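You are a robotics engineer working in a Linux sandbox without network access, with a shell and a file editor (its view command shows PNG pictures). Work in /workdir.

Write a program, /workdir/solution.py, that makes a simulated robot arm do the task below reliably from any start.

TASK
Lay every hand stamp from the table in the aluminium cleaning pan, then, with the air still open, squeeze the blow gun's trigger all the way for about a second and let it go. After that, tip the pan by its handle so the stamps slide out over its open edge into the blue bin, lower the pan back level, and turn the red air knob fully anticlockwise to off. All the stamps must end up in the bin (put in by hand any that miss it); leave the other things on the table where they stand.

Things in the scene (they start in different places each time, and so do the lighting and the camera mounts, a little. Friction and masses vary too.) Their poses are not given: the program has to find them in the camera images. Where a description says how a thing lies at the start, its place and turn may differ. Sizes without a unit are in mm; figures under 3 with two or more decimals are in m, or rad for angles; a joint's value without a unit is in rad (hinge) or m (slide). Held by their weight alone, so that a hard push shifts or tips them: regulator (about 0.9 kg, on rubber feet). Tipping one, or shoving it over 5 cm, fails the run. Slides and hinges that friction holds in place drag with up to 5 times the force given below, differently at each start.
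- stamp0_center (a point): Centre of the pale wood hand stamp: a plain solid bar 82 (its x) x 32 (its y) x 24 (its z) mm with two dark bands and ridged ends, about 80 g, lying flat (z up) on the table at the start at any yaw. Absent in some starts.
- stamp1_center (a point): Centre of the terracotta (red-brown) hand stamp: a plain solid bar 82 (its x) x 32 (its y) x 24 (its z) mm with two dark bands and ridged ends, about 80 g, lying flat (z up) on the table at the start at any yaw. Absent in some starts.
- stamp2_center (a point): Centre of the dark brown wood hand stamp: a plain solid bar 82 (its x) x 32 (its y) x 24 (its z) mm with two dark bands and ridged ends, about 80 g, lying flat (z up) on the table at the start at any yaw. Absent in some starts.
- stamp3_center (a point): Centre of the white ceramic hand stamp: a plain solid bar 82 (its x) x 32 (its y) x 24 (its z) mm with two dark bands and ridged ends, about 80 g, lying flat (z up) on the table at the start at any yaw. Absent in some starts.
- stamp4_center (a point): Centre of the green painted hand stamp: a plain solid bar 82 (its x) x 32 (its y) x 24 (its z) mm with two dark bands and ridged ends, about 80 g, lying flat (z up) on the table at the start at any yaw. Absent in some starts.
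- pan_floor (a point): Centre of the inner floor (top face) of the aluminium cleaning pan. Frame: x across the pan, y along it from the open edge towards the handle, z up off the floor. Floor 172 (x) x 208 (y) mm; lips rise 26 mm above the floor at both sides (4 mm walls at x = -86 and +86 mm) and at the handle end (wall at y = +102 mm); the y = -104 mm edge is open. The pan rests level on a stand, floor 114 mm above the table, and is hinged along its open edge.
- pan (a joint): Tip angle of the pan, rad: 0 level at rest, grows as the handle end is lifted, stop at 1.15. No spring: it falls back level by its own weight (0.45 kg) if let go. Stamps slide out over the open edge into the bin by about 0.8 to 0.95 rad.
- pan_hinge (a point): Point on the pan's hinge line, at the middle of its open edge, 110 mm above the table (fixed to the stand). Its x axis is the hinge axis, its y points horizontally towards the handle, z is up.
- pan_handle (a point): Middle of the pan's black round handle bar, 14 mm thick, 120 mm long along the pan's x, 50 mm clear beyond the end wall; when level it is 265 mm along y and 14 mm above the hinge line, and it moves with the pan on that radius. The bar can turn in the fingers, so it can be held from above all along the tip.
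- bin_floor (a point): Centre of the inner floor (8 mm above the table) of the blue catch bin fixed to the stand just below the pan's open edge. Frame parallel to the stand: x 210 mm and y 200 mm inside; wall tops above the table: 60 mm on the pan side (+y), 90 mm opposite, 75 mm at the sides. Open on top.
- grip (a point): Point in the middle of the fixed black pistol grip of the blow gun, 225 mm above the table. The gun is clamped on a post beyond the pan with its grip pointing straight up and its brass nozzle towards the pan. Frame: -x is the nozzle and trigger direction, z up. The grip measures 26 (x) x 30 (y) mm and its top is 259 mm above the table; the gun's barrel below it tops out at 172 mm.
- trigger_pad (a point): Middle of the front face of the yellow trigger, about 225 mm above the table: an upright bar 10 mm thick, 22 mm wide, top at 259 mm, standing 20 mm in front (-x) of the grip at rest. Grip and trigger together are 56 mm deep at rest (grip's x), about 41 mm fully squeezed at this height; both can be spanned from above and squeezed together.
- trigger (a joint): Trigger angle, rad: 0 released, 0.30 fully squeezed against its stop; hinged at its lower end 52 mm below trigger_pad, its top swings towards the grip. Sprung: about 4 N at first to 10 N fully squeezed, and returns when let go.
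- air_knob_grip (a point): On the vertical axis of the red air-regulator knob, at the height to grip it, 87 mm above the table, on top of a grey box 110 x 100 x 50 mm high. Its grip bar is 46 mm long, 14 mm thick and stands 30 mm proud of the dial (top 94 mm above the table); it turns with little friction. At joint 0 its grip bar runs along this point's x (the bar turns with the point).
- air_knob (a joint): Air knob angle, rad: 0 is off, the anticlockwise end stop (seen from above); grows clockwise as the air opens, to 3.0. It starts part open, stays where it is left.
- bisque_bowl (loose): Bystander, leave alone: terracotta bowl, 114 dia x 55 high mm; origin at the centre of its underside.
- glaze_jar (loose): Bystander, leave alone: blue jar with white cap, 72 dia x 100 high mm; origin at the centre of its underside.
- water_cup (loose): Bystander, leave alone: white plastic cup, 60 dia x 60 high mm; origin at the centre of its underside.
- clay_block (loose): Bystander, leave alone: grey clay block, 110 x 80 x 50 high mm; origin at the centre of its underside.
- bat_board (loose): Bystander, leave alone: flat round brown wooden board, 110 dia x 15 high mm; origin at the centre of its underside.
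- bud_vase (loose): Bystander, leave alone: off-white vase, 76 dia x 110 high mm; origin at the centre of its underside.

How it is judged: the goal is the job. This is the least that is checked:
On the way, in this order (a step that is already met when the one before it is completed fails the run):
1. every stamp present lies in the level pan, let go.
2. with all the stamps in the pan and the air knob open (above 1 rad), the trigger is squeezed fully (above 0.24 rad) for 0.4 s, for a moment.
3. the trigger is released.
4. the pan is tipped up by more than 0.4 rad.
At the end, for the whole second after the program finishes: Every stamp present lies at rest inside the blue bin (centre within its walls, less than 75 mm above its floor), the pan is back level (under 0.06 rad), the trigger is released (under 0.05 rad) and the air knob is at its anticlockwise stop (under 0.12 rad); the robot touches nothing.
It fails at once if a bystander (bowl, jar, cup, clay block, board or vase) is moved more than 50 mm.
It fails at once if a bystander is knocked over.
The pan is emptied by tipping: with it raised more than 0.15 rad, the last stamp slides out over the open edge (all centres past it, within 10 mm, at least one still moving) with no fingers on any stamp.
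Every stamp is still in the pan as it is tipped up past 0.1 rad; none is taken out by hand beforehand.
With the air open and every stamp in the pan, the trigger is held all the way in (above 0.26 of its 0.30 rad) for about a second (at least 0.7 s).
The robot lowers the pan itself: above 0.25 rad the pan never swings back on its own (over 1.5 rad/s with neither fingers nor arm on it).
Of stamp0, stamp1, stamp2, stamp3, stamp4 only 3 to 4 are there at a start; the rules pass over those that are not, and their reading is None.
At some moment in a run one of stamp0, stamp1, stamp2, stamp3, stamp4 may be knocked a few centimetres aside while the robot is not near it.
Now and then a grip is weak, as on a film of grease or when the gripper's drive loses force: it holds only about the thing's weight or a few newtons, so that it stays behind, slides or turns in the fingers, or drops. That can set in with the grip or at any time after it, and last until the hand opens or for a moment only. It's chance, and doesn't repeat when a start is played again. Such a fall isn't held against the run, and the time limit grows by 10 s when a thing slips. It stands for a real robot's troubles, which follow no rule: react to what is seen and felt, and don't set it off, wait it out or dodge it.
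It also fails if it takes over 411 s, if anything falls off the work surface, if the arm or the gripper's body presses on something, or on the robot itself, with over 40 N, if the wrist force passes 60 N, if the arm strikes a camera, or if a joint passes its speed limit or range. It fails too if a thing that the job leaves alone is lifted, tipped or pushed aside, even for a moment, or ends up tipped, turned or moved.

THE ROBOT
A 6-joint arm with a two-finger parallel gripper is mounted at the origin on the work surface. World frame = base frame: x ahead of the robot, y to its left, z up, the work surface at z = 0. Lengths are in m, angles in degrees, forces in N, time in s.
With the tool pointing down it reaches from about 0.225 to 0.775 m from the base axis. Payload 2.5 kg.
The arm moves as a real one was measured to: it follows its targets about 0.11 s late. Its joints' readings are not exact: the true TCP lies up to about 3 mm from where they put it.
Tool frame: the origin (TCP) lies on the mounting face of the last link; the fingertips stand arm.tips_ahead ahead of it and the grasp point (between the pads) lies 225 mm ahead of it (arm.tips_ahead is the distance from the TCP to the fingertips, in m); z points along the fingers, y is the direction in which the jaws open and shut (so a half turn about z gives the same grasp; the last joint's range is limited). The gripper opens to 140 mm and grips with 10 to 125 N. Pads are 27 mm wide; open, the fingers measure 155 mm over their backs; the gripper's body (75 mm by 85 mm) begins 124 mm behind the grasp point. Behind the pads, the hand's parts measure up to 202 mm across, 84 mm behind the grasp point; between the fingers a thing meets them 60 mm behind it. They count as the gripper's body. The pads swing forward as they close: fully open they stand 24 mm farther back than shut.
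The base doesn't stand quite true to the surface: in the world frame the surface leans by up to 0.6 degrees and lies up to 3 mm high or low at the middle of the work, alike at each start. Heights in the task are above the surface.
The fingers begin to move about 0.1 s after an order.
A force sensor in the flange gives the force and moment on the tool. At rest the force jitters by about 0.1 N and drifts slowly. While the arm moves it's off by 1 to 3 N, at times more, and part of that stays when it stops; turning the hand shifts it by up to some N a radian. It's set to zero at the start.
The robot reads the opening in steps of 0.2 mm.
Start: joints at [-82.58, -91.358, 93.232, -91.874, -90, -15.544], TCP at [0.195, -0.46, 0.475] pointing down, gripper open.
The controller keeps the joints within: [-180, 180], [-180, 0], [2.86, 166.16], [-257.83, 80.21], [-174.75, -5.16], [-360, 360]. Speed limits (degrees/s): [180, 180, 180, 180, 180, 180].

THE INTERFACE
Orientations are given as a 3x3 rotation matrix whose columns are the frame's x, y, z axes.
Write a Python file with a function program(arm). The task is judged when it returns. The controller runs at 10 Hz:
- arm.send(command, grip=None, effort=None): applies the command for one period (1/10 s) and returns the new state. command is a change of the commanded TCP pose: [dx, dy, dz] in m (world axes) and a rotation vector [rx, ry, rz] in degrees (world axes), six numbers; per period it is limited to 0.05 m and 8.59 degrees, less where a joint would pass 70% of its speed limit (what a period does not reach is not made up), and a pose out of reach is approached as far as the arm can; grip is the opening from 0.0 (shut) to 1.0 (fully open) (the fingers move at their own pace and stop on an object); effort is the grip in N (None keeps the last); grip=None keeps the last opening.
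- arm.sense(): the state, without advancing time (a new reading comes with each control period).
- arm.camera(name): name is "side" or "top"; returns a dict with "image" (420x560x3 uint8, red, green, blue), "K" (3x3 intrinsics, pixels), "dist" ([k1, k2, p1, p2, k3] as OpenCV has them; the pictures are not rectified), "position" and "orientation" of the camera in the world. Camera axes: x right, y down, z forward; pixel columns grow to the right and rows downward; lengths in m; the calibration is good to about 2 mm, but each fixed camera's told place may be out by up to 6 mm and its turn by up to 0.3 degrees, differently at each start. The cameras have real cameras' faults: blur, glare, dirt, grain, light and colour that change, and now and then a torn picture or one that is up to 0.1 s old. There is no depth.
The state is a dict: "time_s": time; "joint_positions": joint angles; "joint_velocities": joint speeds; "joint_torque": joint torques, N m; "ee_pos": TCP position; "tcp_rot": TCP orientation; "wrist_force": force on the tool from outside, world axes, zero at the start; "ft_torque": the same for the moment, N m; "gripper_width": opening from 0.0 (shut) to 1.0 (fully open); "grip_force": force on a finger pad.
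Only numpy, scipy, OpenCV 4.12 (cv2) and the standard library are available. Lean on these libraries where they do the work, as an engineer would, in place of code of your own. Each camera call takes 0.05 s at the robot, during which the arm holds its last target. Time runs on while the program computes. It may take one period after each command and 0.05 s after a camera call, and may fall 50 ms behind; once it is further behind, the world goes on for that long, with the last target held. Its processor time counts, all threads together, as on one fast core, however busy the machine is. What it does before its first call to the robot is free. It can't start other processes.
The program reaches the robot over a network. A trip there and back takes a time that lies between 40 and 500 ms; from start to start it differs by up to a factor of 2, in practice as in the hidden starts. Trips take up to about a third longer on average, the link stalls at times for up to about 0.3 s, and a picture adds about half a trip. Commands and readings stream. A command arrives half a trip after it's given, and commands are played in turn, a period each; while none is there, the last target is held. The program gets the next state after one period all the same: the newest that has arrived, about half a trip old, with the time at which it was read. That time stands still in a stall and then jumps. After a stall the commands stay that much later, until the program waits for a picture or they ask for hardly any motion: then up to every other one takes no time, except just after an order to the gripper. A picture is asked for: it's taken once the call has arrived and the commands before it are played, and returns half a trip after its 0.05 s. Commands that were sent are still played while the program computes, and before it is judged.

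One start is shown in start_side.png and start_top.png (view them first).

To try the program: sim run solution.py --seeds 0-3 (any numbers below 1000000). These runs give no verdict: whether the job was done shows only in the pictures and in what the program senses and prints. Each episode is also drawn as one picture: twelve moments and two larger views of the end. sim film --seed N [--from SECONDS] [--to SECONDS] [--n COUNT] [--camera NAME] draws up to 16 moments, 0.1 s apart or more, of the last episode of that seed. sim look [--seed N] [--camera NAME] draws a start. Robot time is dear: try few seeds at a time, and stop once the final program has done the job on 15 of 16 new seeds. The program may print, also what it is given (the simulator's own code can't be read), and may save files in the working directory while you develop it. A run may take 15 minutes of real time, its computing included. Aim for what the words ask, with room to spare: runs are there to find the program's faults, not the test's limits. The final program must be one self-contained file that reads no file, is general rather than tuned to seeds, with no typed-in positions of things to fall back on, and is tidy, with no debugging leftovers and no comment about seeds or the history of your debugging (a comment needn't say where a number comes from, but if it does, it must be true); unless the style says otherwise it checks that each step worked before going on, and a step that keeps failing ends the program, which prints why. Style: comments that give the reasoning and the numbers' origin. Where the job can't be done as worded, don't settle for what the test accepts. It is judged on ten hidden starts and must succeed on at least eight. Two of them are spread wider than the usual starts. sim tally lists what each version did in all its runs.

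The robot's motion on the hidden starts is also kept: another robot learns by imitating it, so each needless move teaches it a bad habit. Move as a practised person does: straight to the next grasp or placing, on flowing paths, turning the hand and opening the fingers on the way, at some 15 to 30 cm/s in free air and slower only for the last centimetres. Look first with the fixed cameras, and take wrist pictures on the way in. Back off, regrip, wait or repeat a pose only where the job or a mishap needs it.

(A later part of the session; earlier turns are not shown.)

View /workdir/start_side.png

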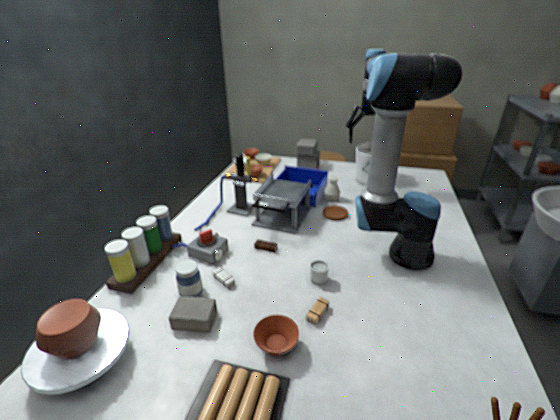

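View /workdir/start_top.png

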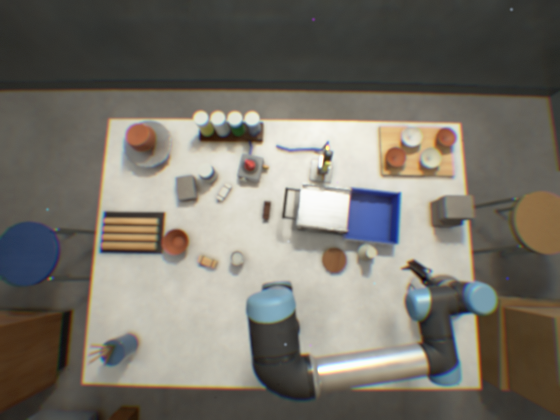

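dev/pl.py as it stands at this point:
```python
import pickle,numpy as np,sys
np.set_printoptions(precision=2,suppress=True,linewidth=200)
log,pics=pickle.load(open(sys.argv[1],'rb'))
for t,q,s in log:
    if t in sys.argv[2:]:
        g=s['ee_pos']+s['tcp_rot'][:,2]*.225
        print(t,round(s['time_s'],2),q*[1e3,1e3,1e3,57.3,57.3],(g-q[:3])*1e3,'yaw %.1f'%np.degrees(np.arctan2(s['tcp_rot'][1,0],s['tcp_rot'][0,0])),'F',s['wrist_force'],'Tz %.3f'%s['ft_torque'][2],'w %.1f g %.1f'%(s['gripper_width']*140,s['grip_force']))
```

```bash
cd /workdir/dev; cat mot.py > e2.py; cat >> e2.py <<'E'
def Rz(a): return np.array([[np.cos(a),-np.sin(a),0],[np.sin(a),np.cos(a),0],[0,0,1]])
def tz(x,y): return -.0004+.0072*x+.0029*y
def at(P,v):
    p=np.r_[P[:2],0]+Rz(P[2])@np.array(v)*1e-3; p[2]+=tz(*p[:2]); return p
def program(arm):
  h=Hand(arm)
  try:
    PAN=np.array([.4805,-.243,.02]);GUN=np.array([.662,-.140,-.117]);REG=np.array([.6755,.172,.045])
    h.go([.3,.05,.3,0,0],w=.07)
    for k,(S,slot) in enumerate([((.434,.205,-.22),(38,144)),((.413,.108,1.54),(-38,144)),((.41,.395,.866),(0,48))]):
        h.tag='move'; h.go([*at(S,(0,0,230)),S[2],0],w=.065); h.go([*at(S,(0,0,100)),S[2],0]); h.wait(2); h.pic()
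        h.go([*at(S,(0,0,25)),S[2],0]); h.tag='grip%d'%k; h.wait(10,0,20); h.tag='move'
        h.go([*at(S,(0,0,220)),S[2],0]); y=PAN[2]+np.pi/2
        h.go([*at(PAN,(*slot,220)),y,0]); h.tag='put%d'%k; h.go([*at(PAN,(*slot,114+25+3)),y,0]); h.wait(3); h.wait(6,.055); h.tag='move'; h.go([*at(PAN,(*slot,220)),y,0])
    h.pic()
    y=GUN[2]+np.pi/2
    h.go([*h.q[:2],.31,y,0]); h.go([*at(GUN,(-13,0,310)),y,0],w=.085); h.wait(2); h.pic(); h.go([*at(GUN,(-13,0,232)),y,0])
    for o in (-13,-7.5,-2):
        h.tag='gun'; h.go([*at(GUN,(o,0,232)),y,0]); h.wait(14,0,15); h.wait(6,.085)
    h.tag='move'; h.go([*at(GUN,(-7,0,310)),y,0]); y=PAN[2]
    h.go([*at(PAN,(0,265,300)),y,0],w=.045); h.go([*at(PAN,(0,265,180)),y,0]); h.pic(); h.go([*at(PAN,(0,265,124)),y,0]); h.tag='handle'; h.wait(12,0,15)
    f=(h.s['wrist_force']-h.log[-12][2]['wrist_force'])@Rz(y)[:,1]; d=np.sign(f)*(h.s['gripper_width']*.14-.014)/2
    h.go(h.q+np.r_[Rz(y)[:,1]*d,0,0]); h.wait(8); q0=h.q.copy()
    def arc(a): return q0+np.r_[Rz(y)@np.array([0,.265*np.cos(a)-.014*np.sin(a)-.265,.265*np.sin(a)+.014*np.cos(a)-.014]),0,0]
    h.tag='tip'
    for t in np.linspace(0,1,35): h.step(arc(1.05*(1-np.cos(np.pi*t))/2))
    h.wait(8); h.pic()
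    for t in np.linspace(1,0,30): h.step(arc(1.05*(1-np.cos(np.pi*t))/2))
    h.wait(4); h.wait(5,.045); h.tag='move'; h.go([*at(PAN,(0,265,200)),y,0])
    y=REG[2]+.8
    h.go([*at(REG,(0,0,200)),y,0],w=.05); h.go([*at(REG,(0,0,150)),y,0]); h.wait(2); h.pic(); h.go([*at(REG,(0,0,90)),y,0]); h.tag='knob'; h.wait(12,0,10)
    t0=h.s['ft_torque'][2]
    while h.q[3]<REG[2]+np.pi+.3:
        h.step(h.q+[0,0,0,.06 if h.q[3]<REG[2]+np.pi-.3 else .012,0])
        if h.q[3]>REG[2]+np.pi-.2 and abs(h.s['ft_torque'][2]-t0)>.22: break
    h.wait(5); h.wait(6,.05); h.tag='move'; h.go([*at(REG,(0,0,200)),h.q[3],0]); h.pic()
    h.go([.45,.25,.13,h.q[3],0])
    for y,w in ((3.3,.14),(2.4,.06),(1.8,.06),(1.8,.1),(1.8,.14),(1.8,0)):
        h.go([.45,.25,.13,y,0],w=w); h.wait(8); h.pic()
  finally:
    pickle.dump((h.log,h.pics),open('/workdir/data/e2.pkl','wb'))
E
sim run e2.py --seeds 3; python3 pl.py ../data/e2.pkl grip0 gun handle| cut -c1-170;  python3 pl.py ../data/e2.pkl put0 | tail -12
```

```bash
cd /workdir/dev; python3 pl.py ../data/e2.pkl tip | awk 'NR%2==0' | cut -c1-170;python3 pl.py ../data/e2.pkl knob; ls pics
```

```text
seed 3: ran (96.68 s)
  peaks (forces smoothed over 0.04 s; joint_speed as a share of its limit): {'wrist_N': 44.54, 'joint_speed': 0.34}
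seed 3 drawn, picture: /workdir/dev/pics/film_29_3.png
1 run
grip0 7.17 [434.   205.    28.32 -12.61   0.  ] [ 0.16  0.03 24.29] yaw -12.6 F [-2.13 -0.31 -1.53] Tz -0.001 w 65.0 g 0.0
grip0 7.28 [434.   205.    28.32 -12.61   0.  ] [-0.13 -0.04  9.65] yaw -12.6 F [-1.65  0.31 -2.18] Tz 0.010 w 65.0 g 0.0
grip0 7.32 [434.   205.    28.32 -12.61   0.  ] [-0.23 -0.06  5.71] yaw -12.6 F [-1.98  0.14 -1.27] Tz -0.004 w 65.0 g 0.0
grip0 7.47 [434.   205.    28.32 -12.61   0.  ] [-0.14 -0.04  0.25] yaw -12.6 F [-1.35  0.17 -1.04] Tz -0.020 w 48.9 g 0.0
grip0 7.58 [434.   205.    28.32 -12.61   0.  ] [0.17 0.02 0.21] yaw -12.6 F [-2.17 -0.31  2.93] Tz -0.010 w 31.3 g 19.7
grip0 7.67 [434.   205.    28.32 -12.61   0.  ] [0.16 0.02 0.2 ] yaw -12.6 F [-1.86 -0.28  3.06] Tz -0.008 w 31.3 g 19.7
grip0 7.78 [434.   205.    28.32 -12.61   0.  ] [0.16 0.03 0.2 ] yaw -12.6 F [-1.76 -0.84  2.79] Tz -0.017 w 31.3 g 19.7
grip0 7.88 [434.   205.    28.32 -12.61   0.  ] [0.15 0.02 0.19] yaw -12.6 F [-1.84 -0.47  3.27] Tz -0.020 w 31.3 g 19.7
grip0 7.97 [434.   205.    28.32 -12.61   0.  ] [0.15 0.02 0.19] yaw -12.6 F [-1.62 -0.35  3.04] Tz -0.019 w 31.3 g 19.7
grip0 8.07 [434.   205.    28.32 -12.61   0.  ] [0.15 0.02 0.19] yaw -12.6 F [-1.83 -0.5   3.01] Tz -0.007 w 31.3 g 19.7
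gun 42.82 [ 649.09 -138.48  235.87   83.3     0.  ] [ 0.11 -0.04 25.64] yaw 83.3 F [-1.17 -2.68 -1.4 ] Tz 0.015 w 85.1 g 0.0
gun 42.92 [ 649.09 -138.48  235.87   83.3     0.  ] [-0.    0.01 10.88] yaw 83.3 F [-2.1  -1.01 -1.46] Tz 0.006 w 85.1 g 0.0
gun 43.02 [ 649.09 -138.48  235.87   83.3     0.  ] [-0.15  0.06  2.51] yaw 83.3 F [-3.07 -1.87 -1.19] Tz 0.027 w 85.1 g 0.0
gun 43.12 [ 649.09 -138.48  235.87   83.3     0.  ] [-0.08  0.03  0.29] yaw 83.3 F [-2.46 -1.73 -0.13] Tz 0.012 w 85.1 g 0.0
gun 43.22 [ 649.09 -138.48  235.87   83.3     0.  ] [-0.02  0.01  0.02] yaw 83.3 F [-2.56 -1.7   0.35] Tz 0.008 w 85.1 g 0.0
gun 43.32 [ 649.09 -138.48  235.87   83.3     0.  ] [-0.03 -0.    0.  ] yaw 83.3 F [-7.62 -0.83  5.27] Tz -0.009 w 71.1 g 2.8
gun 43.42 [ 649.09 -138.48  235.87   83.3     0.  ] [-0.55 -0.06  0.78] yaw 83.3 F [-13.63  -0.47  12.29] Tz 0.022 w 46.2 g 6.4
gun 43.52 [ 649.09 -138.48  235.87   83.3     0.  ] [-1.2   0.01  1.01] yaw 83.3 F [-18.04   0.77  15.73] Tz -0.034 w 41.6 g 18.3
gun 43.62 [ 649.09 -138.48  235.87   83.3     0.  ] [-1.21  0.    1.01] yaw 83.3 F [-17.55   0.7   15.72] Tz -0.021 w 41.6 g 18.3
gun 43.72 [ 649.09 -138.48  235.87   83.3     0.  ] [-1.2   0.01  1.01] yaw 83.3 F [-17.8    0.86  15.7 ] Tz -0.016 w 41.6 g 18.3
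gun 43.82 [ 649.09 -138.48  235.87   83.3     0.  ] [-1.2   0.    1.01] yaw 83.3 F [-17.4    0.89  15.64] Tz -0.028 w 41.6 g 18.3
gun 43.92 [ 649.09 -138.48  235.87   83.3     0.  ] [-1.21  0.    1.01] yaw 83.3 F [-17.88   0.87  15.66] Tz -0.014 w 41.6 g 18.3
gun 44.02 [ 649.09 -138.48  235.87   83.3     0.  ] [-1.21  0.01  1.01] yaw 83.3 F [-17.71   0.88  15.9 ] Tz -0.023 w 41.6 g 18.3
gun 44.12 [ 649.09 -138.48  235.87   83.3     0.  ] [-1.21  0.01  1.01] yaw 83.3 F [-17.73   0.65  15.7 ] Tz -0.024 w 41.6 g 18.3
gun 44.22 [ 649.09 -138.48  235.87   83.3     0.  ] [-1.21  0.    1.01] yaw 83.3 F [-17.7    0.79  15.72] Tz -0.018 w 41.6 g 18.3
gun 44.31 [ 649.09 -138.48  235.87   83.3     0.  ] [-1.21  0.    1.01] yaw 83.3 F [-17.68   0.72  15.64] Tz -0.013 w 41.6 g 18.3
gun 44.42 [ 649.09 -138.48  235.87   83.3     0.  ] [-1.21  0.    1.01] yaw 83.3 F [-17.7    0.83  15.58] Tz -0.014 w 41.6 g 18.3
gun 44.52 [ 649.09 -138.48  235.87   83.3     0.  ] [-1.21  0.    1.01] yaw 83.3 F [-17.97   0.85  15.78] Tz -0.016 w 41.6 g 18.3
gun 44.62 [ 649.09 -138.48  235.87   83.3     0.  ] [-1.2   0.01  1.01] yaw 83.3 F [-17.87   0.7   16.14] Tz -0.031 w 41.6 g 18.3
gun 44.72 [ 649.09 -138.48  235.87   83.3     0.  ] [-0.71  0.    0.77] yaw 83.3 F [-8.73 -0.65  2.1 ] Tz 0.035 w 55.8 g 4.1
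gun 44.82 [ 649.09 -138.48  235.87   83.3     0.  ] [-0.24  0.02 -0.19] yaw 83.3 F [-2.03 -1.17 -0.1 ] Tz 0.023 w 80.7 g 0.0
gun 44.92 [ 649.09 -138.48  235.87   83.3     0.  ] [-0.01 -0.01  0.01] yaw 83.3 F [-2.83 -1.74 -0.37] Tz 0.028 w 85.1 g 0.0
gun 45.01 [ 651.82 -138.8   235.89   83.3     0.  ] [-2.73  0.32 -0.02] yaw 83.3 F [-2.86 -1.76 -0.25] Tz 0.016 w 85.1 g 0.0
gun 45.12 [ 654.55 -139.12  235.91   83.3     0.  ] [-5.46  0.64 -0.04] yaw 83.3 F [-2.96 -1.8  -0.27] Tz 0.017 w 85.1 g 0.0
gun 45.22 [ 654.55 -139.12  235.91   83.3     0.  ] [-5.32  0.63 -0.03] yaw 83.3 F [-3.   -2.13 -0.61] Tz 0.014 w 85.1 g 0.0
gun 45.32 [ 654.55 -139.12  235.91   83.3     0.  ] [-3.55  0.43  0.04] yaw 83.3 F [-2.38 -1.8  -0.27] Tz 0.015 w 85.1 g 0.0
gun 45.42 [ 654.55 -139.12  235.91   83.3     0.  ] [-1.11  0.12  0.02] yaw 83.3 F [-2.38 -1.58 -0.58] Tz 0.011 w 85.1 g 0.0
gun 45.51 [ 654.55 -139.12  235.91   83.3     0.  ] [-0.6  -0.01  0.07] yaw 83.3 F [-11.28  -0.24   7.76] Tz 0.036 w 73.1 g 3.9
gun 45.62 [ 654.55 -139.12  235.91   83.3     0.  ] [-1.33 -0.02  1.12] yaw 83.3 F [-29.34   3.11  23.35] Tz 0.048 w 51.2 g 15.7
gun 45.72 [ 654.55 -139.12  235.91   83.3     0.  ] [-1.98  0.07  1.29] yaw 83.3 F [-27.48   2.22  22.07] Tz 0.047 w 50.0 g 15.4
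gun 45.82 [ 654.55 -139.12  235.91   83.3     0.  ] [-2.01  0.07  1.3 ] yaw 83.3 F [-27.53   2.26  22.08] Tz 0.046 w 49.7 g 15.4
gun 45.92 [ 654.55 -139.12  235.91   83.3     0.  ] [-2.01  0.07  1.3 ] yaw 83.3 F [-27.59   2.49  21.66] Tz 0.047 w 49.7 g 15.4
gun 46.02 [ 654.55 -139.12  235.91   83.3     0.  ] [-2.01  0.07  1.3 ] yaw 83.3 F [-27.3    2.53  21.62] Tz 0.043 w 49.7 g 15.4
gun 46.12 [ 654.55 -139.12  235.91   83.3     0.  ] [-2.01  0.07  1.31] yaw 83.3 F [-27.65   2.28  22.14] Tz 0.033 w 49.7 g 15.4
gun 46.22 [ 654.55 -139.12  235.91   83.3     0.  ] [-2.01  0.07  1.3 ] yaw 83.3 F [-27.29   2.6   21.79] Tz 0.045 w 49.7 g 15.4
gun 46.32 [ 654.55 -139.12  235.91   83.3     0.  ] [-2.01  0.07  1.3 ] yaw 83.3 F [-27.48   2.36  21.31] Tz 0.058 w 49.7 g 15.4
gun 46.42 [ 654.55 -139.12  235.91   83.3     0.  ] [-2.01  0.07  1.3 ] yaw 83.3 F [-27.31   2.37  21.9 ] Tz 0.038 w 49.7 g 15.4
gun 46.52 [ 654.55 -139.12  235.91   83.3     0.  ] [-2.01  0.07  1.3 ] yaw 83.3 F [-27.62   2.02  21.71] Tz 0.044 w 49.7 g 15.4
gun 46.62 [ 654.55 -139.12  235.91   83.3     0.  ] [-2.01  0.07  1.3 ] yaw 83.3 F [-27.61   2.73  21.93] Tz 0.029 w 49.7 g 15.4
gun 46.72 [ 654.55 -139.12  235.91   83.3     0.  ] [-2.01  0.07  1.3 ] yaw 83.3 F [-27.16   2.32  22.07] Tz 0.037 w 49.7 g 15.4
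gun 46.81 [ 654.55 -139.12  235.91   83.3     0.  ] [-2.01  0.07  1.31] yaw 83.3 F [-27.57   2.08  21.9 ] Tz 0.049 w 49.7 g 15.4
gun 46.92 [ 654.55 -139.12  235.91   83.3     0.  ] [-0.89  0.    0.86] yaw 83.3 F [-9.34 -0.71  1.79] Tz 0.033 w 64.0 g 4.3
gun 47.02 [ 654.55 -139.12  235.91   83.3     0.  ] [-0.36  0.04 -0.29] yaw 83.3 F [-3.   -1.43 -0.57] Tz 0.031 w 84.6 g 0.0
gun 47.12 [ 654.55 -139.12  235.91   83.3     0.  ] [-0.01 -0.01  0.  ] yaw 83.3 F [-2.29 -1.48 -0.73] Tz 0.012 w 85.1 g 0.0
gun 47.21 [ 657.28 -139.45  235.93   83.3     0.  ] [-2.73  0.32 -0.02] yaw 83.3 F [-2.14 -1.48 -0.93] Tz 0.006 w 85.1 g 0.0
gun 47.32 [ 660.01 -139.77  235.95   83.3     0.  ] [-5.46  0.64 -0.04] yaw 83.3 F [-2.31 -1.15 -0.81] Tz 0.011 w 85.1 g 0.0
gun 47.42 [ 660.01 -139.77  235.95   83.3     0.  ] [-5.33  0.63 -0.03] yaw 83.3 F [-2.5  -1.35 -0.16] Tz 0.037 w 85.1 g 0.0
gun 47.52 [ 660.01 -139.77  235.95   83.3     0.  ] [-3.89  0.46  0.01] yaw 83.3 F [-7.31 -0.71  2.07] Tz 0.013 w 85.1 g 2.4
gun 47.62 [ 660.01 -139.77  235.95   83.3     0.  ] [-1.6   0.19  0.12] yaw 83.3 F [-8.41 -1.06  3.68] Tz 0.003 w 85.1 g 3.1
gun 47.72 [ 660.01 -139.77  235.95   83.3     0.  ] [-0.72 -0.01  0.53] yaw 83.3 F [-11.22  -0.02  13.67] Tz 0.007 w 71.3 g 5.6
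gun 47.82 [ 660.01 -139.77  235.95   83.3     0.  ] [-1.75  0.06  1.33] yaw 83.3 F [-26.62   2.49  23.06] Tz 0.032 w 60.6 g 15.0
gun 47.91 [ 660.01 -139.77  235.95   83.3     0.  ] [-1.9   0.08  1.4 ] yaw 83.3 F [-26.21   2.35  22.46] Tz 0.040 w 60.4 g 15.0
gun 48.02 [ 660.01 -139.77  235.95   83.3     0.  ] [-1.91  0.08  1.41] yaw 83.3 F [-26.27   2.14  22.34] Tz 0.026 w 60.4 g 15.0
gun 48.12 [ 660.01 -139.77  235.95   83.3     0.  ] [-1.91  0.08  1.41] yaw 83.3 F [-26.25   2.38  22.15] Tz 0.046 w 60.4 g 15.0
gun 48.22 [ 660.01 -139.77  235.95   83.3     0.  ] [-1.92  0.09  1.41] yaw 83.3 F [-26.58   2.43  22.36] Tz 0.027 w 60.4 g 15.0
gun 48.31 [ 660.01 -139.77  235.95   83.3     0.  ] [-1.92  0.08  1.41] yaw 83.3 F [-26.36   2.36  22.07] Tz 0.008 w 60.4 g 15.0
gun 48.42 [ 660.01 -139.77  235.95   83.3     0.  ] [-1.92  0.08  1.41] yaw 83.3 F [-26.54   2.08  22.26] Tz 0.031 w 60.4 g 15.0
gun 48.52 [ 660.01 -139.77  235.95   83.3     0.  ] [-1.92  0.08  1.41] yaw 83.3 F [-26.36   2.51  22.44] Tz 0.024 w 60.4 g 15.0
gun 48.62 [ 660.01 -139.77  235.95   83.3     0.  ] [-1.91  0.08  1.4 ] yaw 83.3 F [-26.58   2.64  22.35] Tz 0.026 w 60.4 g 15.0
gun 48.72 [ 660.01 -139.77  235.95   83.3     0.  ] [-1.91  0.08  1.41] yaw 83.3 F [-26.59   2.95  22.08] Tz 0.048 w 60.4 g 15.0
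gun 48.81 [ 660.01 -139.77  235.95   83.3     0.  ] [-1.91  0.09  1.41] yaw 83.3 F [-26.54   2.33  22.27] Tz 0.015 w 60.4 g 15.0
gun 48.92 [ 660.01 -139.77  235.95   83.3     0.  ] [-1.92  0.09  1.41] yaw 83.3 F [-26.75   2.79  22.36] Tz 0.025 w 60.4 g 15.0
gun 49.02 [ 660.01 -139.77  235.95   83.3     0.  ] [-1.91  0.08  1.41] yaw 83.3 F [-26.52   2.38  22.24] Tz 0.025 w 60.4 g 15.0
gun 49.12 [ 660.01 -139.77  235.95   83.3     0.  ] [-0.92  0.04  0.78] yaw 83.3 F [-9.72 -1.3  -2.34] Tz 0.049 w 74.4 g 3.9
gun 49.22 [ 660.01 -139.77  235.95   83.3     0.  ] [-0.78  0.07 -0.53] yaw 83.3 F [-8.67 -1.57 -2.76] Tz 0.022 w 85.1 g 2.9
gun 49.32 [ 660.01 -139.77  235.95   83.3     0.  ] [-0.72  0.06 -0.53] yaw 83.3 F [-8.97 -1.98 -2.46] Tz 0.031 w 85.1 g 2.9
handle 54.99 [475.2   21.95 127.09   1.15   0.  ] [ 0.2  -0.04 24.21] yaw 1.1 F [-1.38  0.17 -0.55] Tz 0.003 w 44.9 g 0.0
handle 55.09 [475.2   21.95 127.09   1.15   0.  ] [-0.07  0.01  9.97] yaw 1.1 F [-2.    0.94 -2.01] Tz -0.000 w 44.9 g 0.0
handle 55.18 [475.2   21.95 127.09   1.15   0.  ] [-0.2   0.04  2.67] yaw 1.1 F [-1.3   0.34 -1.86] Tz -0.004 w 44.9 g 0.0
handle 55.29 [475.2   21.95 127.09   1.15   0.  ] [-0.12  0.02  0.27] yaw 1.1 F [-1.63 -0.   -0.03] Tz 0.001 w 28.8 g 0.0
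handle 55.39 [475.2   21.95 127.09   1.15   0.  ] [-0.08  3.13  0.16] yaw 1.2 F [-6.25 28.92 11.33] Tz 0.026 w 14.2 g 14.5
handle 55.49 [475.2   21.95 127.09   1.15   0.  ] [-0.09  3.5   0.18] yaw 1.3 F [-6.23 28.4  10.53] Tz 0.012 w 13.6 g 14.5
handle 55.58 [475.2   21.95 127.09   1.15   0.  ] [-0.09  3.55  0.19] yaw 1.3 F [-6.61 29.1  10.87] Tz -0.000 w 13.4 g 14.5
handle 55.69 [475.2   21.95 127.09   1.15   0.  ] [-0.09  3.56  0.18] yaw 1.3 F [-6.41 28.94 10.7 ] Tz 0.017 w 13.4 g 14.5
handle 55.79 [475.2   21.95 127.09   1.15   0.  ] [-0.09  3.56  0.18] yaw 1.3 F [-6.67 28.39 10.43] Tz 0.003 w 13.4 g 14.5
handle 55.88 [475.2   21.95 127.09   1.15   0.  ] [-0.09  3.56  0.18] yaw 1.3 F [-6.59 28.71 10.67] Tz 0.015 w 13.4 g 14.5
handle 55.99 [475.2   21.95 127.09   1.15   0.  ] [-0.09  3.56  0.18] yaw 1.3 F [-6.4  28.75 10.82] Tz 0.003 w 13.4 g 14.5
handle 56.09 [475.2   21.95 127.09   1.15   0.  ] [-0.09  3.56  0.18] yaw 1.3 F [-6.57 28.81 11.05] Tz 0.021 w 13.4 g 14.5
handle 56.18 [475.2   21.79 127.09   1.15   0.  ] [-0.1   3.72  0.18] yaw 1.3 F [-6.84 29.   10.95] Tz 0.007 w 13.4 g 14.5
handle 56.29 [475.21  21.64 127.09   1.15   0.  ] [-0.1   3.88  0.18] yaw 1.3 F [-6.72 28.55 10.43] Tz 0.009 w 13.4 g 14.5
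handle 56.39 [475.21  21.64 127.09   1.15   0.  ] [-0.1   3.86  0.18] yaw 1.3 F [-6.09 29.09 11.11] Tz 0.027 w 13.4 g 14.6
handle 56.49 [475.21  21.64 127.09   1.15   0.  ] [-0.1   3.78  0.18] yaw 1.3 F [-6.67 28.9  10.94] Tz 0.024 w 13.4 g 14.8
handle 56.58 [475.21  21.64 127.09   1.15   0.  ] [-0.1   3.75  0.18] yaw 1.3 F [-6.37 30.05 10.95] Tz 0.023 w 13.4 g 15.1
handle 56.69 [475.21  21.64 127.09   1.15   0.  ] [-0.09  3.74  0.18] yaw 1.3 F [-6.24 29.78 11.3 ] Tz 0.019 w 13.4 g 15.2
handle 56.79 [475.21  21.64 127.09   1.15   0.  ] [-0.09  3.74  0.19] yaw 1.3 F [-6.54 30.26 10.74] Tz 0.020 w 13.4 g 15.2
handle 56.89 [475.21  21.64 127.09   1.15   0.  ] [-0.09  3.75  0.19] yaw 1.3 F [-6.47 29.88 11.15] Tz 0.017 w 13.4 g 15.2
handle 56.99 [475.21  21.64 127.09   1.15   0.  ] [-0.09  3.75  0.19] yaw 1.3 F [-6.65 30.18 11.53] Tz 0.016 w 13.4 g 15.2
handle 57.09 [475.21  21.64 127.09   1.15   0.  ] [-0.09  3.75  0.19] yaw 1.3 F [-6.51 30.05 10.93] Tz 0.027 w 13.4 g 15.2
put0 13.28 [515.61 -98.27 164.53  91.15   0.  ] [ 0.05  0.02 55.42] yaw 91.1 F [-3.17 -3.19 -0.09] Tz 0.026 w 30.5 g 27.9
put0 13.38 [515.61 -98.27 150.25  91.15   0.  ] [ 0.25 -0.11 60.02] yaw 91.1 F [-1.14 -2.58  1.43] Tz 0.021 w 30.5 g 27.9
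put0 13.47 [515.61 -98.27 145.03  91.15   0.  ] [ 0.28 -0.12 48.81] yaw 91.1 F [-1.54 -2.31 -0.7 ] Tz 0.016 w 30.5 g 27.9
put0 13.57 [515.61 -98.27 145.03  91.15   0.  ] [ 0.18 -0.08 29.74] yaw 91.1 F [-3.24 -2.34 -3.76] Tz 0.011 w 30.5 g 27.9
put0 13.68 [515.61 -98.27 145.03  91.15   0.  ] [-0.04  0.02 13.18] yaw 91.1 F [-2.95 -2.46 -2.77] Tz 0.023 w 30.5 g 27.9
put0 13.78 [515.61 -98.27 145.03  91.15   0.  ] [-0.23  0.1   3.44] yaw 91.1 F [-2.54 -2.69 -1.16] Tz 0.011 w 30.5 g 27.9
put0 13.88 [515.61 -98.27 145.03  91.15   0.  ] [-0.04  0.04  0.6 ] yaw 91.1 F [-3.92 -0.95  6.61] Tz -0.013 w 30.5 g 28.6
put0 13.97 [515.61 -98.27 145.03  91.15   0.  ] [ 0.24 -0.09  0.57] yaw 91.1 F [-4.13 -0.37  6.43] Tz -0.047 w 30.5 g 28.6
put0 14.07 [515.61 -98.27 145.03  91.15   0.  ] [ 0.25 -0.09  0.56] yaw 91.1 F [-4.25 -0.38  6.7 ] Tz -0.021 w 30.5 g 28.6
put0 14.18 [515.61 -98.27 145.03  91.15   0.  ] [ 0.1  -0.04  0.28] yaw 91.1 F [-2.34 -1.84 -0.34] Tz 0.044 w 40.3 g 0.0
put0 14.28 [515.61 -98.27 145.03  91.15   0.  ] [-0.    0.01  0.02] yaw 91.1 F [-2.4  -1.66 -0.42] Tz -0.002 w 55.0 g 0.0
put0 14.38 [515.61 -98.27 145.03  91.15   0.  ] [-0.  0.  0.] yaw 91.1 F [-2.43 -1.49 -0.3 ] Tz 0.023 w 55.0 g 0.0
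```

```text
tip 57.29 [475.21  21.6  127.68   1.15   0.  ] [-0.09  3.78 -0.41] yaw 1.3 F [-6.23 30.46 10.91] Tz 0.012 w 13.4 g 15.3
tip 57.49 [475.21  21.3  132.39   1.15   0.  ] [-0.1   4.08 -5.1 ] yaw 1.3 F [-5.91 29.74 10.14] Tz 0.013 w 13.4 g 15.2
tip 57.68 [475.23  20.46 141.64   1.15   0.  ] [ -0.29   4.85 -13.3 ] yaw 1.3 F [ 0.27 28.72 -2.79] Tz -0.054 w 13.4 g 14.7
tip 57.89 [475.27  18.67 155.05   1.15   0.  ] [ -0.35   6.2  -20.46] yaw 1.3 F [-0.52 29.8  -1.97] Tz -0.041 w 13.4 g 14.8
tip 58.09 [475.33  15.37 172.06   1.15   0.  ] [ -0.45   8.43 -26.86] yaw 1.3 F [-2.6  29.73 -1.49] Tz -0.027 w 13.4 g 15.1
tip 58.29 [475.44  10.04 191.86   1.15   0.  ] [ -0.58  11.6  -32.06] yaw 1.3 F [-3.97 31.32  0.76] Tz -0.007 w 13.4 g 15.5
tip 58.49 [475.59   2.27 213.52   1.15   0.  ] [ -0.75  15.59 -35.72] yaw 1.3 F [-6.74 33.    3.73] Tz 0.003 w 13.4 g 16.2
tip 58.69 [475.8   -8.14 235.94   1.15   0.  ] [ -0.93  20.11 -37.61] yaw 1.3 F [-9.03 34.23  6.46] Tz 0.015 w 13.4 g 17.2
tip 58.89 [476.06 -21.06 258.02   1.15   0.  ] [ -1.11  24.68 -37.56] yaw 1.3 F [-12.71  34.97  11.99] Tz 0.083 w 13.4 g 18.4
tip 59.09 [476.36 -36.05 278.76   1.15   0.  ] [ -1.24  28.72 -35.63] yaw 1.3 F [-13.78  38.53  17.98] Tz 0.111 w 13.4 g 19.5
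tip 59.29 [476.69 -52.36 297.33   1.15   0.  ] [ -0.81  31.11 -31.91] yaw 1.3 F [-11.66  35.22  19.98] Tz 0.069 w 13.4 g 18.1
tip 59.49 [477.02 -69.04 313.18   1.15   0.  ] [ -0.51  31.8  -27.27] yaw 1.3 F [-9.19 32.13 22.89] Tz 0.078 w 13.4 g 16.0
tip 59.68 [477.34 -85.01 326.04   1.15   0.  ] [ -0.31  31.4  -22.83] yaw 1.3 F [-9.31 29.63 26.16] Tz 0.075 w 13.2 g 14.6
tip 59.89 [477.62 -99.23 335.92   1.15   0.  ] [ -0.3   28.34 -16.74] yaw 1.3 F [-11.57  30.16  30.98] Tz 0.087 w 13.2 g 14.5
tip 60.09 [ 477.86 -110.78  342.97    1.15    0.  ] [ -0.02  23.8  -11.72] yaw 1.2 F [-8.02 24.16 30.17] Tz 0.016 w 13.0 g 14.9
tip 60.29 [ 478.02 -118.9   347.47    1.15    0.  ] [ 0.1  17.8  -7.38] yaw 1.2 F [-6.39 17.4  24.11] Tz -0.038 w 13.0 g 14.9
tip 60.49 [ 478.1  -123.09  349.65    1.15    0.  ] [ 0.19 11.14 -3.47] yaw 1.2 F [-4.94 12.72 19.46] Tz -0.058 w 13.0 g 14.6
tip 60.68 [ 478.11 -123.62  349.92    1.15    0.  ] [ 0.29  4.67 -0.28] yaw 1.2 F [-4.62 12.71 19.85] Tz -0.032 w 13.0 g 14.9
tip 60.89 [ 478.11 -123.62  349.92    1.15    0.  ] [0.34 1.52 1.3 ] yaw 1.2 F [-3.99 12.06 20.05] Tz -0.036 w 13.0 g 14.9
tip 61.09 [ 478.11 -123.62  349.92    1.15    0.  ] [0.37 1.23 1.45] yaw 1.2 F [-3.66 11.67 20.61] Tz -0.060 w 13.0 g 14.9
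tip 61.29 [ 478.11 -123.62  349.92    1.15    0.  ] [0.38 1.23 1.45] yaw 1.2 F [-4.18 11.57 19.91] Tz -0.022 w 13.0 g 14.9
tip 62.26 [ 478.11 -123.62  349.92    1.15    0.  ] [0.38 1.23 1.45] yaw 1.2 F [-3.7  12.02 19.79] Tz -0.048 w 13.0 g 14.9
tip 62.45 [ 478.05 -120.73  348.43    1.15    0.  ] [ 0.43 -1.67  2.94] yaw 1.2 F [-3.95 11.68 20.15] Tz -0.062 w 13.0 g 14.9
tip 62.66 [ 477.89 -112.28  343.83    1.15    0.  ] [ 0.61 -9.45  7.23] yaw 1.2 F [-3.81 11.17 20.59] Tz -0.057 w 13.0 g 15.0
tip 62.86 [477.62 -99.01 335.77   1.15   0.  ] [  0.77 -17.75  12.68] yaw 1.2 F [-4.5  11.63 21.69] Tz -0.040 w 13.0 g 15.0
tip 63.06 [477.28 -82.08 323.84   1.15   0.  ] [  0.95 -24.38  18.8 ] yaw 1.2 F [-4.63 12.13 20.74] Tz -0.028 w 13.0 g 15.1
tip 63.26 [476.9  -63.03 307.78   1.15   0.  ] [  1.09 -29.28  25.74] yaw 1.2 F [-2.86 12.75 19.  ] Tz 0.005 w 13.0 g 15.1
tip 63.45 [476.51 -43.54 287.71   1.15   0.  ] [  1.19 -31.77  33.09] yaw 1.2 F [-2.82 14.87 17.01] Tz -0.015 w 13.0 g 15.1
tip 63.66 [476.14 -25.27 264.28   1.15   0.  ] [  1.22 -29.82  38.36] yaw 1.2 F [-2.01 15.12 13.57] Tz -0.023 w 13.0 g 15.2
tip 63.86 [475.83  -9.57 238.64   1.15   0.  ] [  1.25 -26.18  42.67] yaw 1.2 F [-1.86 16.57 11.82] Tz -0.033 w 13.0 g 15.3
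tip 64.06 [475.58   2.74 212.37   1.15   0.  ] [  1.26 -20.8   44.6 ] yaw 1.2 F [ 1.48 16.92 10.48] Tz -0.026 w 13.0 g 15.5
tip 64.26 [475.41  11.44 187.23   1.15   0.  ] [  1.26 -14.63  43.72] yaw 1.2 F [ 3.64 20.09  7.07] Tz -0.046 w 13.0 g 15.7
tip 64.46 [475.3   16.89 164.93   1.15   0.  ] [ 1.28 -8.66 39.95] yaw 1.2 F [ 5.68 22.17  6.42] Tz -0.079 w 13.0 g 15.9
tip 64.66 [475.24  19.84 146.94   1.15   0.  ] [ 1.31 -3.66 33.58] yaw 1.2 F [ 7.7  24.51  4.57] Tz -0.094 w 13.0 g 16.2
tip 64.86 [475.22  21.15 134.36   1.15   0.  ] [ 1.34 -0.06 25.13] yaw 1.3 F [ 8.96 26.71  3.06] Tz -0.100 w 13.0 g 16.5
tip 65.05 [475.21  21.59 127.9    1.15   0.  ] [ 1.38  2.08 15.84] yaw 1.3 F [11.03 29.56  1.95] Tz -0.107 w 13.0 g 16.8
tip 65.25 [475.21  21.64 127.09   1.15   0.  ] [1.4  3.27 5.71] yaw 1.3 F [11.68 30.03  0.22] Tz -0.132 w 13.0 g 17.0
tip 65.45 [475.21  21.64 127.09   1.15   0.  ] [1.48 3.67 1.03] yaw 1.3 F [13.2  30.89 -0.66] Tz -0.144 w 13.0 g 17.1
tip 65.66 [475.21  21.64 127.09   1.15   0.  ] [1.49 3.71 0.52] yaw 1.3 F [13.52 30.88  0.4 ] Tz -0.119 w 13.0 g 17.1
tip 65.86 [475.21  21.64 127.09   1.15   0.  ] [1.49 3.7  0.51] yaw 1.3 F [13.2  30.77  0.76] Tz -0.124 w 13.0 g 17.1
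tip 66.06 [475.21  21.64 127.09   1.15   0.  ] [0.02 0.27 0.01] yaw 1.2 F [-1.93 -0.1   0.26] Tz -0.010 w 37.4 g 0.0
knob 70.5 [675.5  172.    94.96  48.42   0.  ] [ 0.12  0.02 26.36] yaw 48.4 F [-2.93 -1.48 -1.62] Tz 0.022 w 50.0 g 0.0
knob 70.61 [675.5  172.    94.96  48.42   0.  ] [-0.07 -0.01 10.5 ] yaw 48.4 F [-1.11 -1.09 -1.6 ] Tz -0.006 w 50.0 g 0.0
knob 70.71 [675.5  172.    94.96  48.42   0.  ] [-0.24 -0.02  2.22] yaw 48.4 F [-3.05 -0.46 -1.49] Tz 0.023 w 50.0 g 0.0
knob 70.81 [675.5  172.    94.96  48.42   0.  ] [-0.13 -0.02  0.17] yaw 48.4 F [-3.01 -0.51 -0.17] Tz 0.003 w 33.9 g 0.0
knob 70.9 [675.5  172.    94.96  48.42   0.  ] [-0.3   0.72  0.25] yaw 48.4 F [ 5.97 -3.99 -0.38] Tz 0.006 w 13.4 g 12.9
knob 71.01 [675.5  172.    94.96  48.42   0.  ] [-0.03  0.41  0.24] yaw 48.4 F [-3.79  1.52  2.51] Tz 0.023 w 13.4 g 13.4
knob 71.11 [675.5  172.    94.96  48.42   0.  ] [-0.03  0.41  0.24] yaw 48.4 F [-3.46  1.15  2.22] Tz 0.036 w 13.4 g 13.4
knob 71.21 [675.5  172.    94.96  48.42   0.  ] [-0.02  0.41  0.25] yaw 48.4 F [-3.31  1.5   2.25] Tz 0.010 w 13.4 g 13.4
knob 71.31 [675.5  172.    94.96  48.42   0.  ] [-0.03  0.41  0.24] yaw 48.4 F [-3.45  1.4   2.49] Tz 0.008 w 13.4 g 13.4
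knob 71.41 [675.5  172.    94.96  48.42   0.  ] [-0.02  0.41  0.25] yaw 48.4 F [-3.57  1.08  2.52] Tz 0.044 w 13.4 g 13.4
knob 71.51 [675.5  172.    94.96  48.42   0.  ] [-0.02  0.41  0.25] yaw 48.4 F [-3.61  1.32  2.67] Tz 0.011 w 13.4 g 13.4
knob 71.61 [675.5  172.    94.96  48.42   0.  ] [-0.02  0.41  0.25] yaw 48.4 F [-3.46  1.08  2.74] Tz 0.034 w 13.4 g 13.4
knob 71.71 [675.5  172.    94.96  51.86   0.  ] [-0.03  0.4   0.24] yaw 48.4 F [-3.21  1.05  2.36] Tz 0.024 w 13.4 g 13.4
knob 71.81 [675.5  172.    94.96  55.29   0.  ] [-0.02  0.41  0.25] yaw 48.4 F [-3.48  1.7   2.59] Tz 0.012 w 13.4 g 13.4
knob 71.91 [675.5  172.    94.96  58.73   0.  ] [-0.02  0.4   0.25] yaw 48.6 F [-3.56  2.04  2.28] Tz -0.064 w 13.4 g 13.4
knob 72.01 [675.5  172.    94.96  62.17   0.  ] [0.01 0.37 0.25] yaw 50.9 F [-3.43  0.88  1.47] Tz -0.051 w 13.4 g 13.3
knob 72.11 [675.5  172.    94.96  65.61   0.  ] [0.07 0.32 0.25] yaw 54.1 F [-3.26  0.71  1.31] Tz -0.081 w 13.4 g 13.3
knob 72.21 [675.5  172.    94.96  69.05   0.  ] [0.14 0.27 0.26] yaw 57.5 F [-2.85  0.88  0.74] Tz -0.057 w 13.4 g 13.2
knob 72.3 [675.5  172.    94.96  72.48   0.  ] [0.21 0.23 0.26] yaw 60.6 F [-1.6   0.46  1.23] Tz -0.083 w 13.4 g 13.2
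knob 72.4 [675.5  172.    94.96  75.92   0.  ] [0.27 0.19 0.26] yaw 64.1 F [-0.83 -0.03  1.64] Tz -0.069 w 13.4 g 13.2
knob 72.51 [675.5  172.    94.96  79.36   0.  ] [0.35 0.14 0.26] yaw 67.8 F [ 0.39  0.19 -0.75] Tz -0.063 w 13.4 g 13.1
knob 72.61 [675.5  172.    94.96  82.8    0.  ] [0.43 0.11 0.27] yaw 71.2 F [ 1.    0.35 -0.5 ] Tz -0.074 w 13.4 g 13.1
knob 72.71 [675.5  172.    94.96  86.24   0.  ] [0.45 0.08 0.26] yaw 74.7 F [ 0.9  -0.25  0.26] Tz -0.061 w 13.4 g 13.1
knob 72.8 [675.5  172.    94.96  89.67   0.  ] [0.46 0.04 0.28] yaw 77.8 F [-0.16 -0.27 -0.63] Tz -0.081 w 13.4 g 13.1
knob 72.91 [675.5  172.    94.96  93.11   0.  ] [0.47 0.01 0.26] yaw 81.5 F [ 0.27 -1.61 -0.61] Tz -0.053 w 13.4 g 13.1
knob 73.01 [675.5  172.    94.96  96.55   0.  ] [ 0.47 -0.01  0.28] yaw 85.0 F [ 1.27 -2.53 -1.14] Tz -0.077 w 13.4 g 13.1
knob 73.11 [675.5  172.    94.96  99.99   0.  ] [ 0.48 -0.03  0.27] yaw 88.4 F [ 0.84 -2.23 -0.45] Tz -0.057 w 13.4 g 13.0
knob 73.21 [675.5  172.    94.96 103.43   0.  ] [ 0.49 -0.02  0.28] yaw 91.8 F [ 0.79 -1.4  -0.39] Tz -0.054 w 13.4 g 13.0
knob 73.31 [675.5  172.    94.96 106.86   0.  ] [ 0.49 -0.03  0.28] yaw 95.3 F [ 1.16 -2.7  -0.95] Tz -0.068 w 13.4 g 13.0
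knob 73.41 [675.5  172.    94.96 110.3    0.  ] [ 0.48 -0.02  0.27] yaw 98.7 F [ 1.43 -2.07 -0.7 ] Tz -0.055 w 13.4 g 13.0
knob 73.51 [675.5  172.    94.96 113.74   0.  ] [ 0.49 -0.02  0.27] yaw 102.2 F [ 1.86 -2.04 -0.44] Tz -0.057 w 13.4 g 13.0
knob 73.61 [675.5  172.    94.96 117.18   0.  ] [ 0.49 -0.01  0.27] yaw 105.6 F [ 1.65 -1.14  0.  ] Tz -0.080 w 13.4 g 13.0
knob 73.71 [675.5  172.    94.96 120.62   0.  ] [0.49 0.   0.27] yaw 109.0 F [ 1.51 -1.04 -0.15] Tz -0.060 w 13.4 g 13.0
knob 73.81 [675.5  172.    94.96 124.05   0.  ] [0.48 0.02 0.27] yaw 112.5 F [ 0.94 -0.78 -0.89] Tz -0.067 w 13.4 g 13.0
knob 73.91 [675.5  172.    94.96 127.49   0.  ] [0.47 0.05 0.28] yaw 115.9 F [ 0.73 -1.81 -1.14] Tz -0.080 w 13.4 g 13.0
knob 74.01 [675.5  172.    94.96 130.93   0.  ] [0.47 0.07 0.27] yaw 119.4 F [ 0.66 -0.74 -1.15] Tz -0.054 w 13.4 g 13.0
knob 74.11 [675.5  172.    94.96 134.37   0.  ] [0.46 0.09 0.27] yaw 122.8 F [ 1.97 -1.1  -0.57] Tz -0.062 w 13.4 g 13.0
knob 74.21 [675.5  172.    94.96 137.81   0.  ] [0.46 0.11 0.28] yaw 126.2 F [ 1.96 -1.64 -0.56] Tz -0.058 w 13.4 g 13.0
knob 74.3 [675.5  172.    94.96 141.24   0.  ] [0.46 0.13 0.28] yaw 129.4 F [ 2.59 -1.62 -0.97] Tz -0.055 w 13.4 g 13.0
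knob 74.4 [675.5  172.    94.96 144.68   0.  ] [0.45 0.16 0.27] yaw 132.8 F [ 0.83 -1.09 -0.97] Tz -0.051 w 13.4 g 13.0
knob 74.5 [675.5  172.    94.96 148.12   0.  ] [0.44 0.2  0.28] yaw 136.3 F [ 1.56 -1.7   0.03] Tz -0.062 w 13.4 g 13.0
knob 74.61 [675.5  172.    94.96 151.56   0.  ] [0.42 0.22 0.27] yaw 140.0 F [ 2.49 -1.9  -0.52] Tz -0.058 w 13.4 g 13.0
knob 74.7 [675.5  172.    94.96 155.     0.  ] [0.41 0.25 0.26] yaw 143.1 F [ 1.94 -0.82 -0.47] Tz -0.057 w 13.4 g 13.0
knob 74.8 [675.5  172.    94.96 158.43   0.  ] [0.4  0.29 0.27] yaw 146.6 F [ 1.66 -0.5  -0.21] Tz -0.062 w 13.4 g 13.0
knob 74.9 [675.5  172.    94.96 161.87   0.  ] [0.39 0.31 0.26] yaw 150.0 F [ 1.75 -0.36 -0.74] Tz -0.058 w 13.4 g 13.0
knob 75.01 [675.5  172.    94.96 165.31   0.  ] [0.37 0.35 0.27] yaw 153.7 F [ 1.67 -0.21 -0.26] Tz -0.066 w 13.4 g 13.1
knob 75.11 [675.5  172.    94.96 168.75   0.  ] [0.36 0.38 0.26] yaw 157.2 F [ 1.6  -0.31 -0.98] Tz -0.047 w 13.4 g 13.1
knob 75.21 [675.5  172.    94.96 169.44   0.  ] [0.34 0.4  0.26] yaw 160.6 F [1.1  0.22 0.12] Tz -0.045 w 13.4 g 13.1
knob 75.31 [675.5  172.    94.96 170.12   0.  ] [0.32 0.43 0.26] yaw 164.1 F [ 0.73  0.11 -0.34] Tz -0.055 w 13.4 g 13.1
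knob 75.41 [675.5  172.    94.96 170.81   0.  ] [0.31 0.46 0.26] yaw 167.3 F [ 1.11  0.34 -0.37] Tz -0.049 w 13.4 g 13.1
knob 75.51 [675.5  172.    94.96 171.5    0.  ] [0.3  0.47 0.26] yaw 169.0 F [0.53 0.47 0.47] Tz -0.032 w 13.4 g 13.1
knob 75.61 [675.5  172.    94.96 172.19   0.  ] [0.29 0.49 0.26] yaw 169.8 F [ 1.29  0.02 -0.11] Tz -0.049 w 13.4 g 13.1
knob 75.71 [675.5  172.    94.96 172.87   0.  ] [0.29 0.49 0.25] yaw 170.6 F [1.01 0.71 0.06] Tz -0.057 w 13.4 g 13.1
knob 75.81 [675.5  172.    94.96 173.56   0.  ] [0.29 0.5  0.26] yaw 171.2 F [1.04 0.09 0.27] Tz -0.046 w 13.4 g 13.1
knob 75.91 [675.5  172.    94.96 174.25   0.  ] [0.28 0.5  0.25] yaw 171.9 F [1.23 0.21 0.15] Tz -0.053 w 13.4 g 13.1
knob 76.01 [675.5  172.    94.96 174.94   0.  ] [0.27 0.5  0.25] yaw 172.6 F [0.82 0.07 0.27] Tz -0.042 w 13.4 g 13.1
knob 76.11 [675.5  172.    94.96 175.62   0.  ] [0.27 0.51 0.26] yaw 173.3 F [0.63 0.39 0.48] Tz -0.052 w 13.4 g 13.1
knob 76.21 [675.5  172.    94.96 176.31   0.  ] [0.27 0.52 0.26] yaw 174.0 F [1.55 0.85 0.19] Tz -0.071 w 13.4 g 13.1
knob 76.31 [675.5  172.    94.96 177.     0.  ] [0.26 0.52 0.25] yaw 174.7 F [1.65 0.9  0.8 ] Tz -0.043 w 13.4 g 13.1
knob 76.41 [675.5  172.    94.96 177.69   0.  ] [0.26 0.53 0.26] yaw 175.4 F [1.14 0.39 0.49] Tz -0.049 w 13.4 g 13.1
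knob 76.51 [675.5  172.    94.96 178.37   0.  ] [0.26 0.53 0.26] yaw 176.1 F [0.69 0.79 0.41] Tz -0.053 w 13.4 g 13.1
knob 76.6 [675.5  172.    94.96 179.06   0.  ] [0.25 0.55 0.25] yaw 176.7 F [ 0.78  1.15 -0.09] Tz -0.064 w 13.4 g 13.1
knob 76.71 [675.5  172.    94.96 179.75   0.  ] [0.24 0.57 0.25] yaw 177.4 F [1.28 0.87 0.48] Tz -0.065 w 13.4 g 13.1
knob 76.81 [675.5  172.    94.96 180.44   0.  ] [0.25 0.59 0.26] yaw 178.1 F [1.41 0.96 0.47] Tz -0.036 w 13.4 g 13.1
knob 76.91 [675.5  172.    94.96 181.13   0.  ] [0.25 0.6  0.25] yaw 178.8 F [0.88 1.   0.1 ] Tz -0.037 w 13.4 g 13.1
knob 77.01 [675.5  172.    94.96 181.81   0.  ] [0.24 0.58 0.26] yaw 179.5 F [1.27 1.09 0.38] Tz -0.054 w 13.4 g 13.1
knob 77.11 [675.5  172.    94.96 182.5    0.  ] [0.22 0.58 0.25] yaw -179.8 F [0.52 1.38 0.68] Tz -0.057 w 13.4 g 13.1
knob 77.21 [675.5  172.    94.96 183.19   0.  ] [0.22 0.58 0.25] yaw -179.1 F [ 0.86  1.06 -0.29] Tz -0.061 w 13.4 g 13.1
knob 77.31 [675.5  172.    94.96 183.88   0.  ] [0.21 0.57 0.25] yaw -178.4 F [0.87 0.19 0.43] Tz -0.140 w 13.4 g 13.2
knob 77.41 [675.5  172.    94.96 184.56   0.  ] [0.16 0.34 0.25] yaw -177.8 F [-0.43 -1.19  1.5 ] Tz -0.237 w 13.4 g 13.4
knob 77.51 [675.5  172.    94.96 184.56   0.  ] [0.15 0.19 0.25] yaw -177.1 F [-0.65 -1.83  1.27] Tz -0.246 w 13.4 g 13.5
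knob 77.61 [675.5  172.    94.96 184.56   0.  ] [0.16 0.11 0.24] yaw -176.4 F [-0.48 -2.68  1.58] Tz -0.260 w 13.4 g 13.5
knob 77.71 [675.5  172.    94.96 184.56   0.  ] [0.16 0.07 0.25] yaw -175.8 F [-0.83 -2.38  0.73] Tz -0.250 w 13.4 g 13.5
knob 77.81 [675.5  172.    94.96 184.56   0.  ] [0.16 0.05 0.24] yaw -175.5 F [-0.74 -2.27  1.03] Tz -0.234 w 13.4 g 13.5
knob 77.91 [675.5  172.    94.96 184.56   0.  ] [0.16 0.06 0.25] yaw -175.5 F [-0.64 -2.28  0.79] Tz -0.233 w 13.4 g 13.5
knob 78.01 [675.5  172.    94.96 184.56   0.  ] [0.16 0.05 0.25] yaw -175.5 F [-0.65 -2.53  0.63] Tz -0.254 w 13.4 g 13.5
knob 78.11 [675.5  172.    94.96 184.56   0.  ] [0.16 0.05 0.25] yaw -175.5 F [-0.5  -2.69  0.59] Tz -0.250 w 13.4 g 13.5
knob 78.21 [675.5  172.    94.96 184.56   0.  ] [0.16 0.05 0.25] yaw -175.5 F [-0.64 -2.59  1.21] Tz -0.247 w 13.4 g 13.5
knob 78.31 [675.5  172.    94.96 184.56   0.  ] [0.02 0.   0.05] yaw -175.5 F [-0.49 -3.09 -0.86] Tz -0.006 w 27.4 g 0.0
knob 78.4 [675.5  172.    94.96 184.56   0.  ] [-0.  0. -0.] yaw -175.5 F [-0.75 -2.73 -0.51] Tz 0.014 w 48.9 g 0.0
knob 78.51 [675.5  172.    94.96 184.56   0.  ] [-0.   -0.   -0.01] yaw -175.5 F [-0.49 -2.9  -0.12] Tz 0.028 w 50.0 g 0.0
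film_27_3.png
film_28_17.png
film_29_3.png
```

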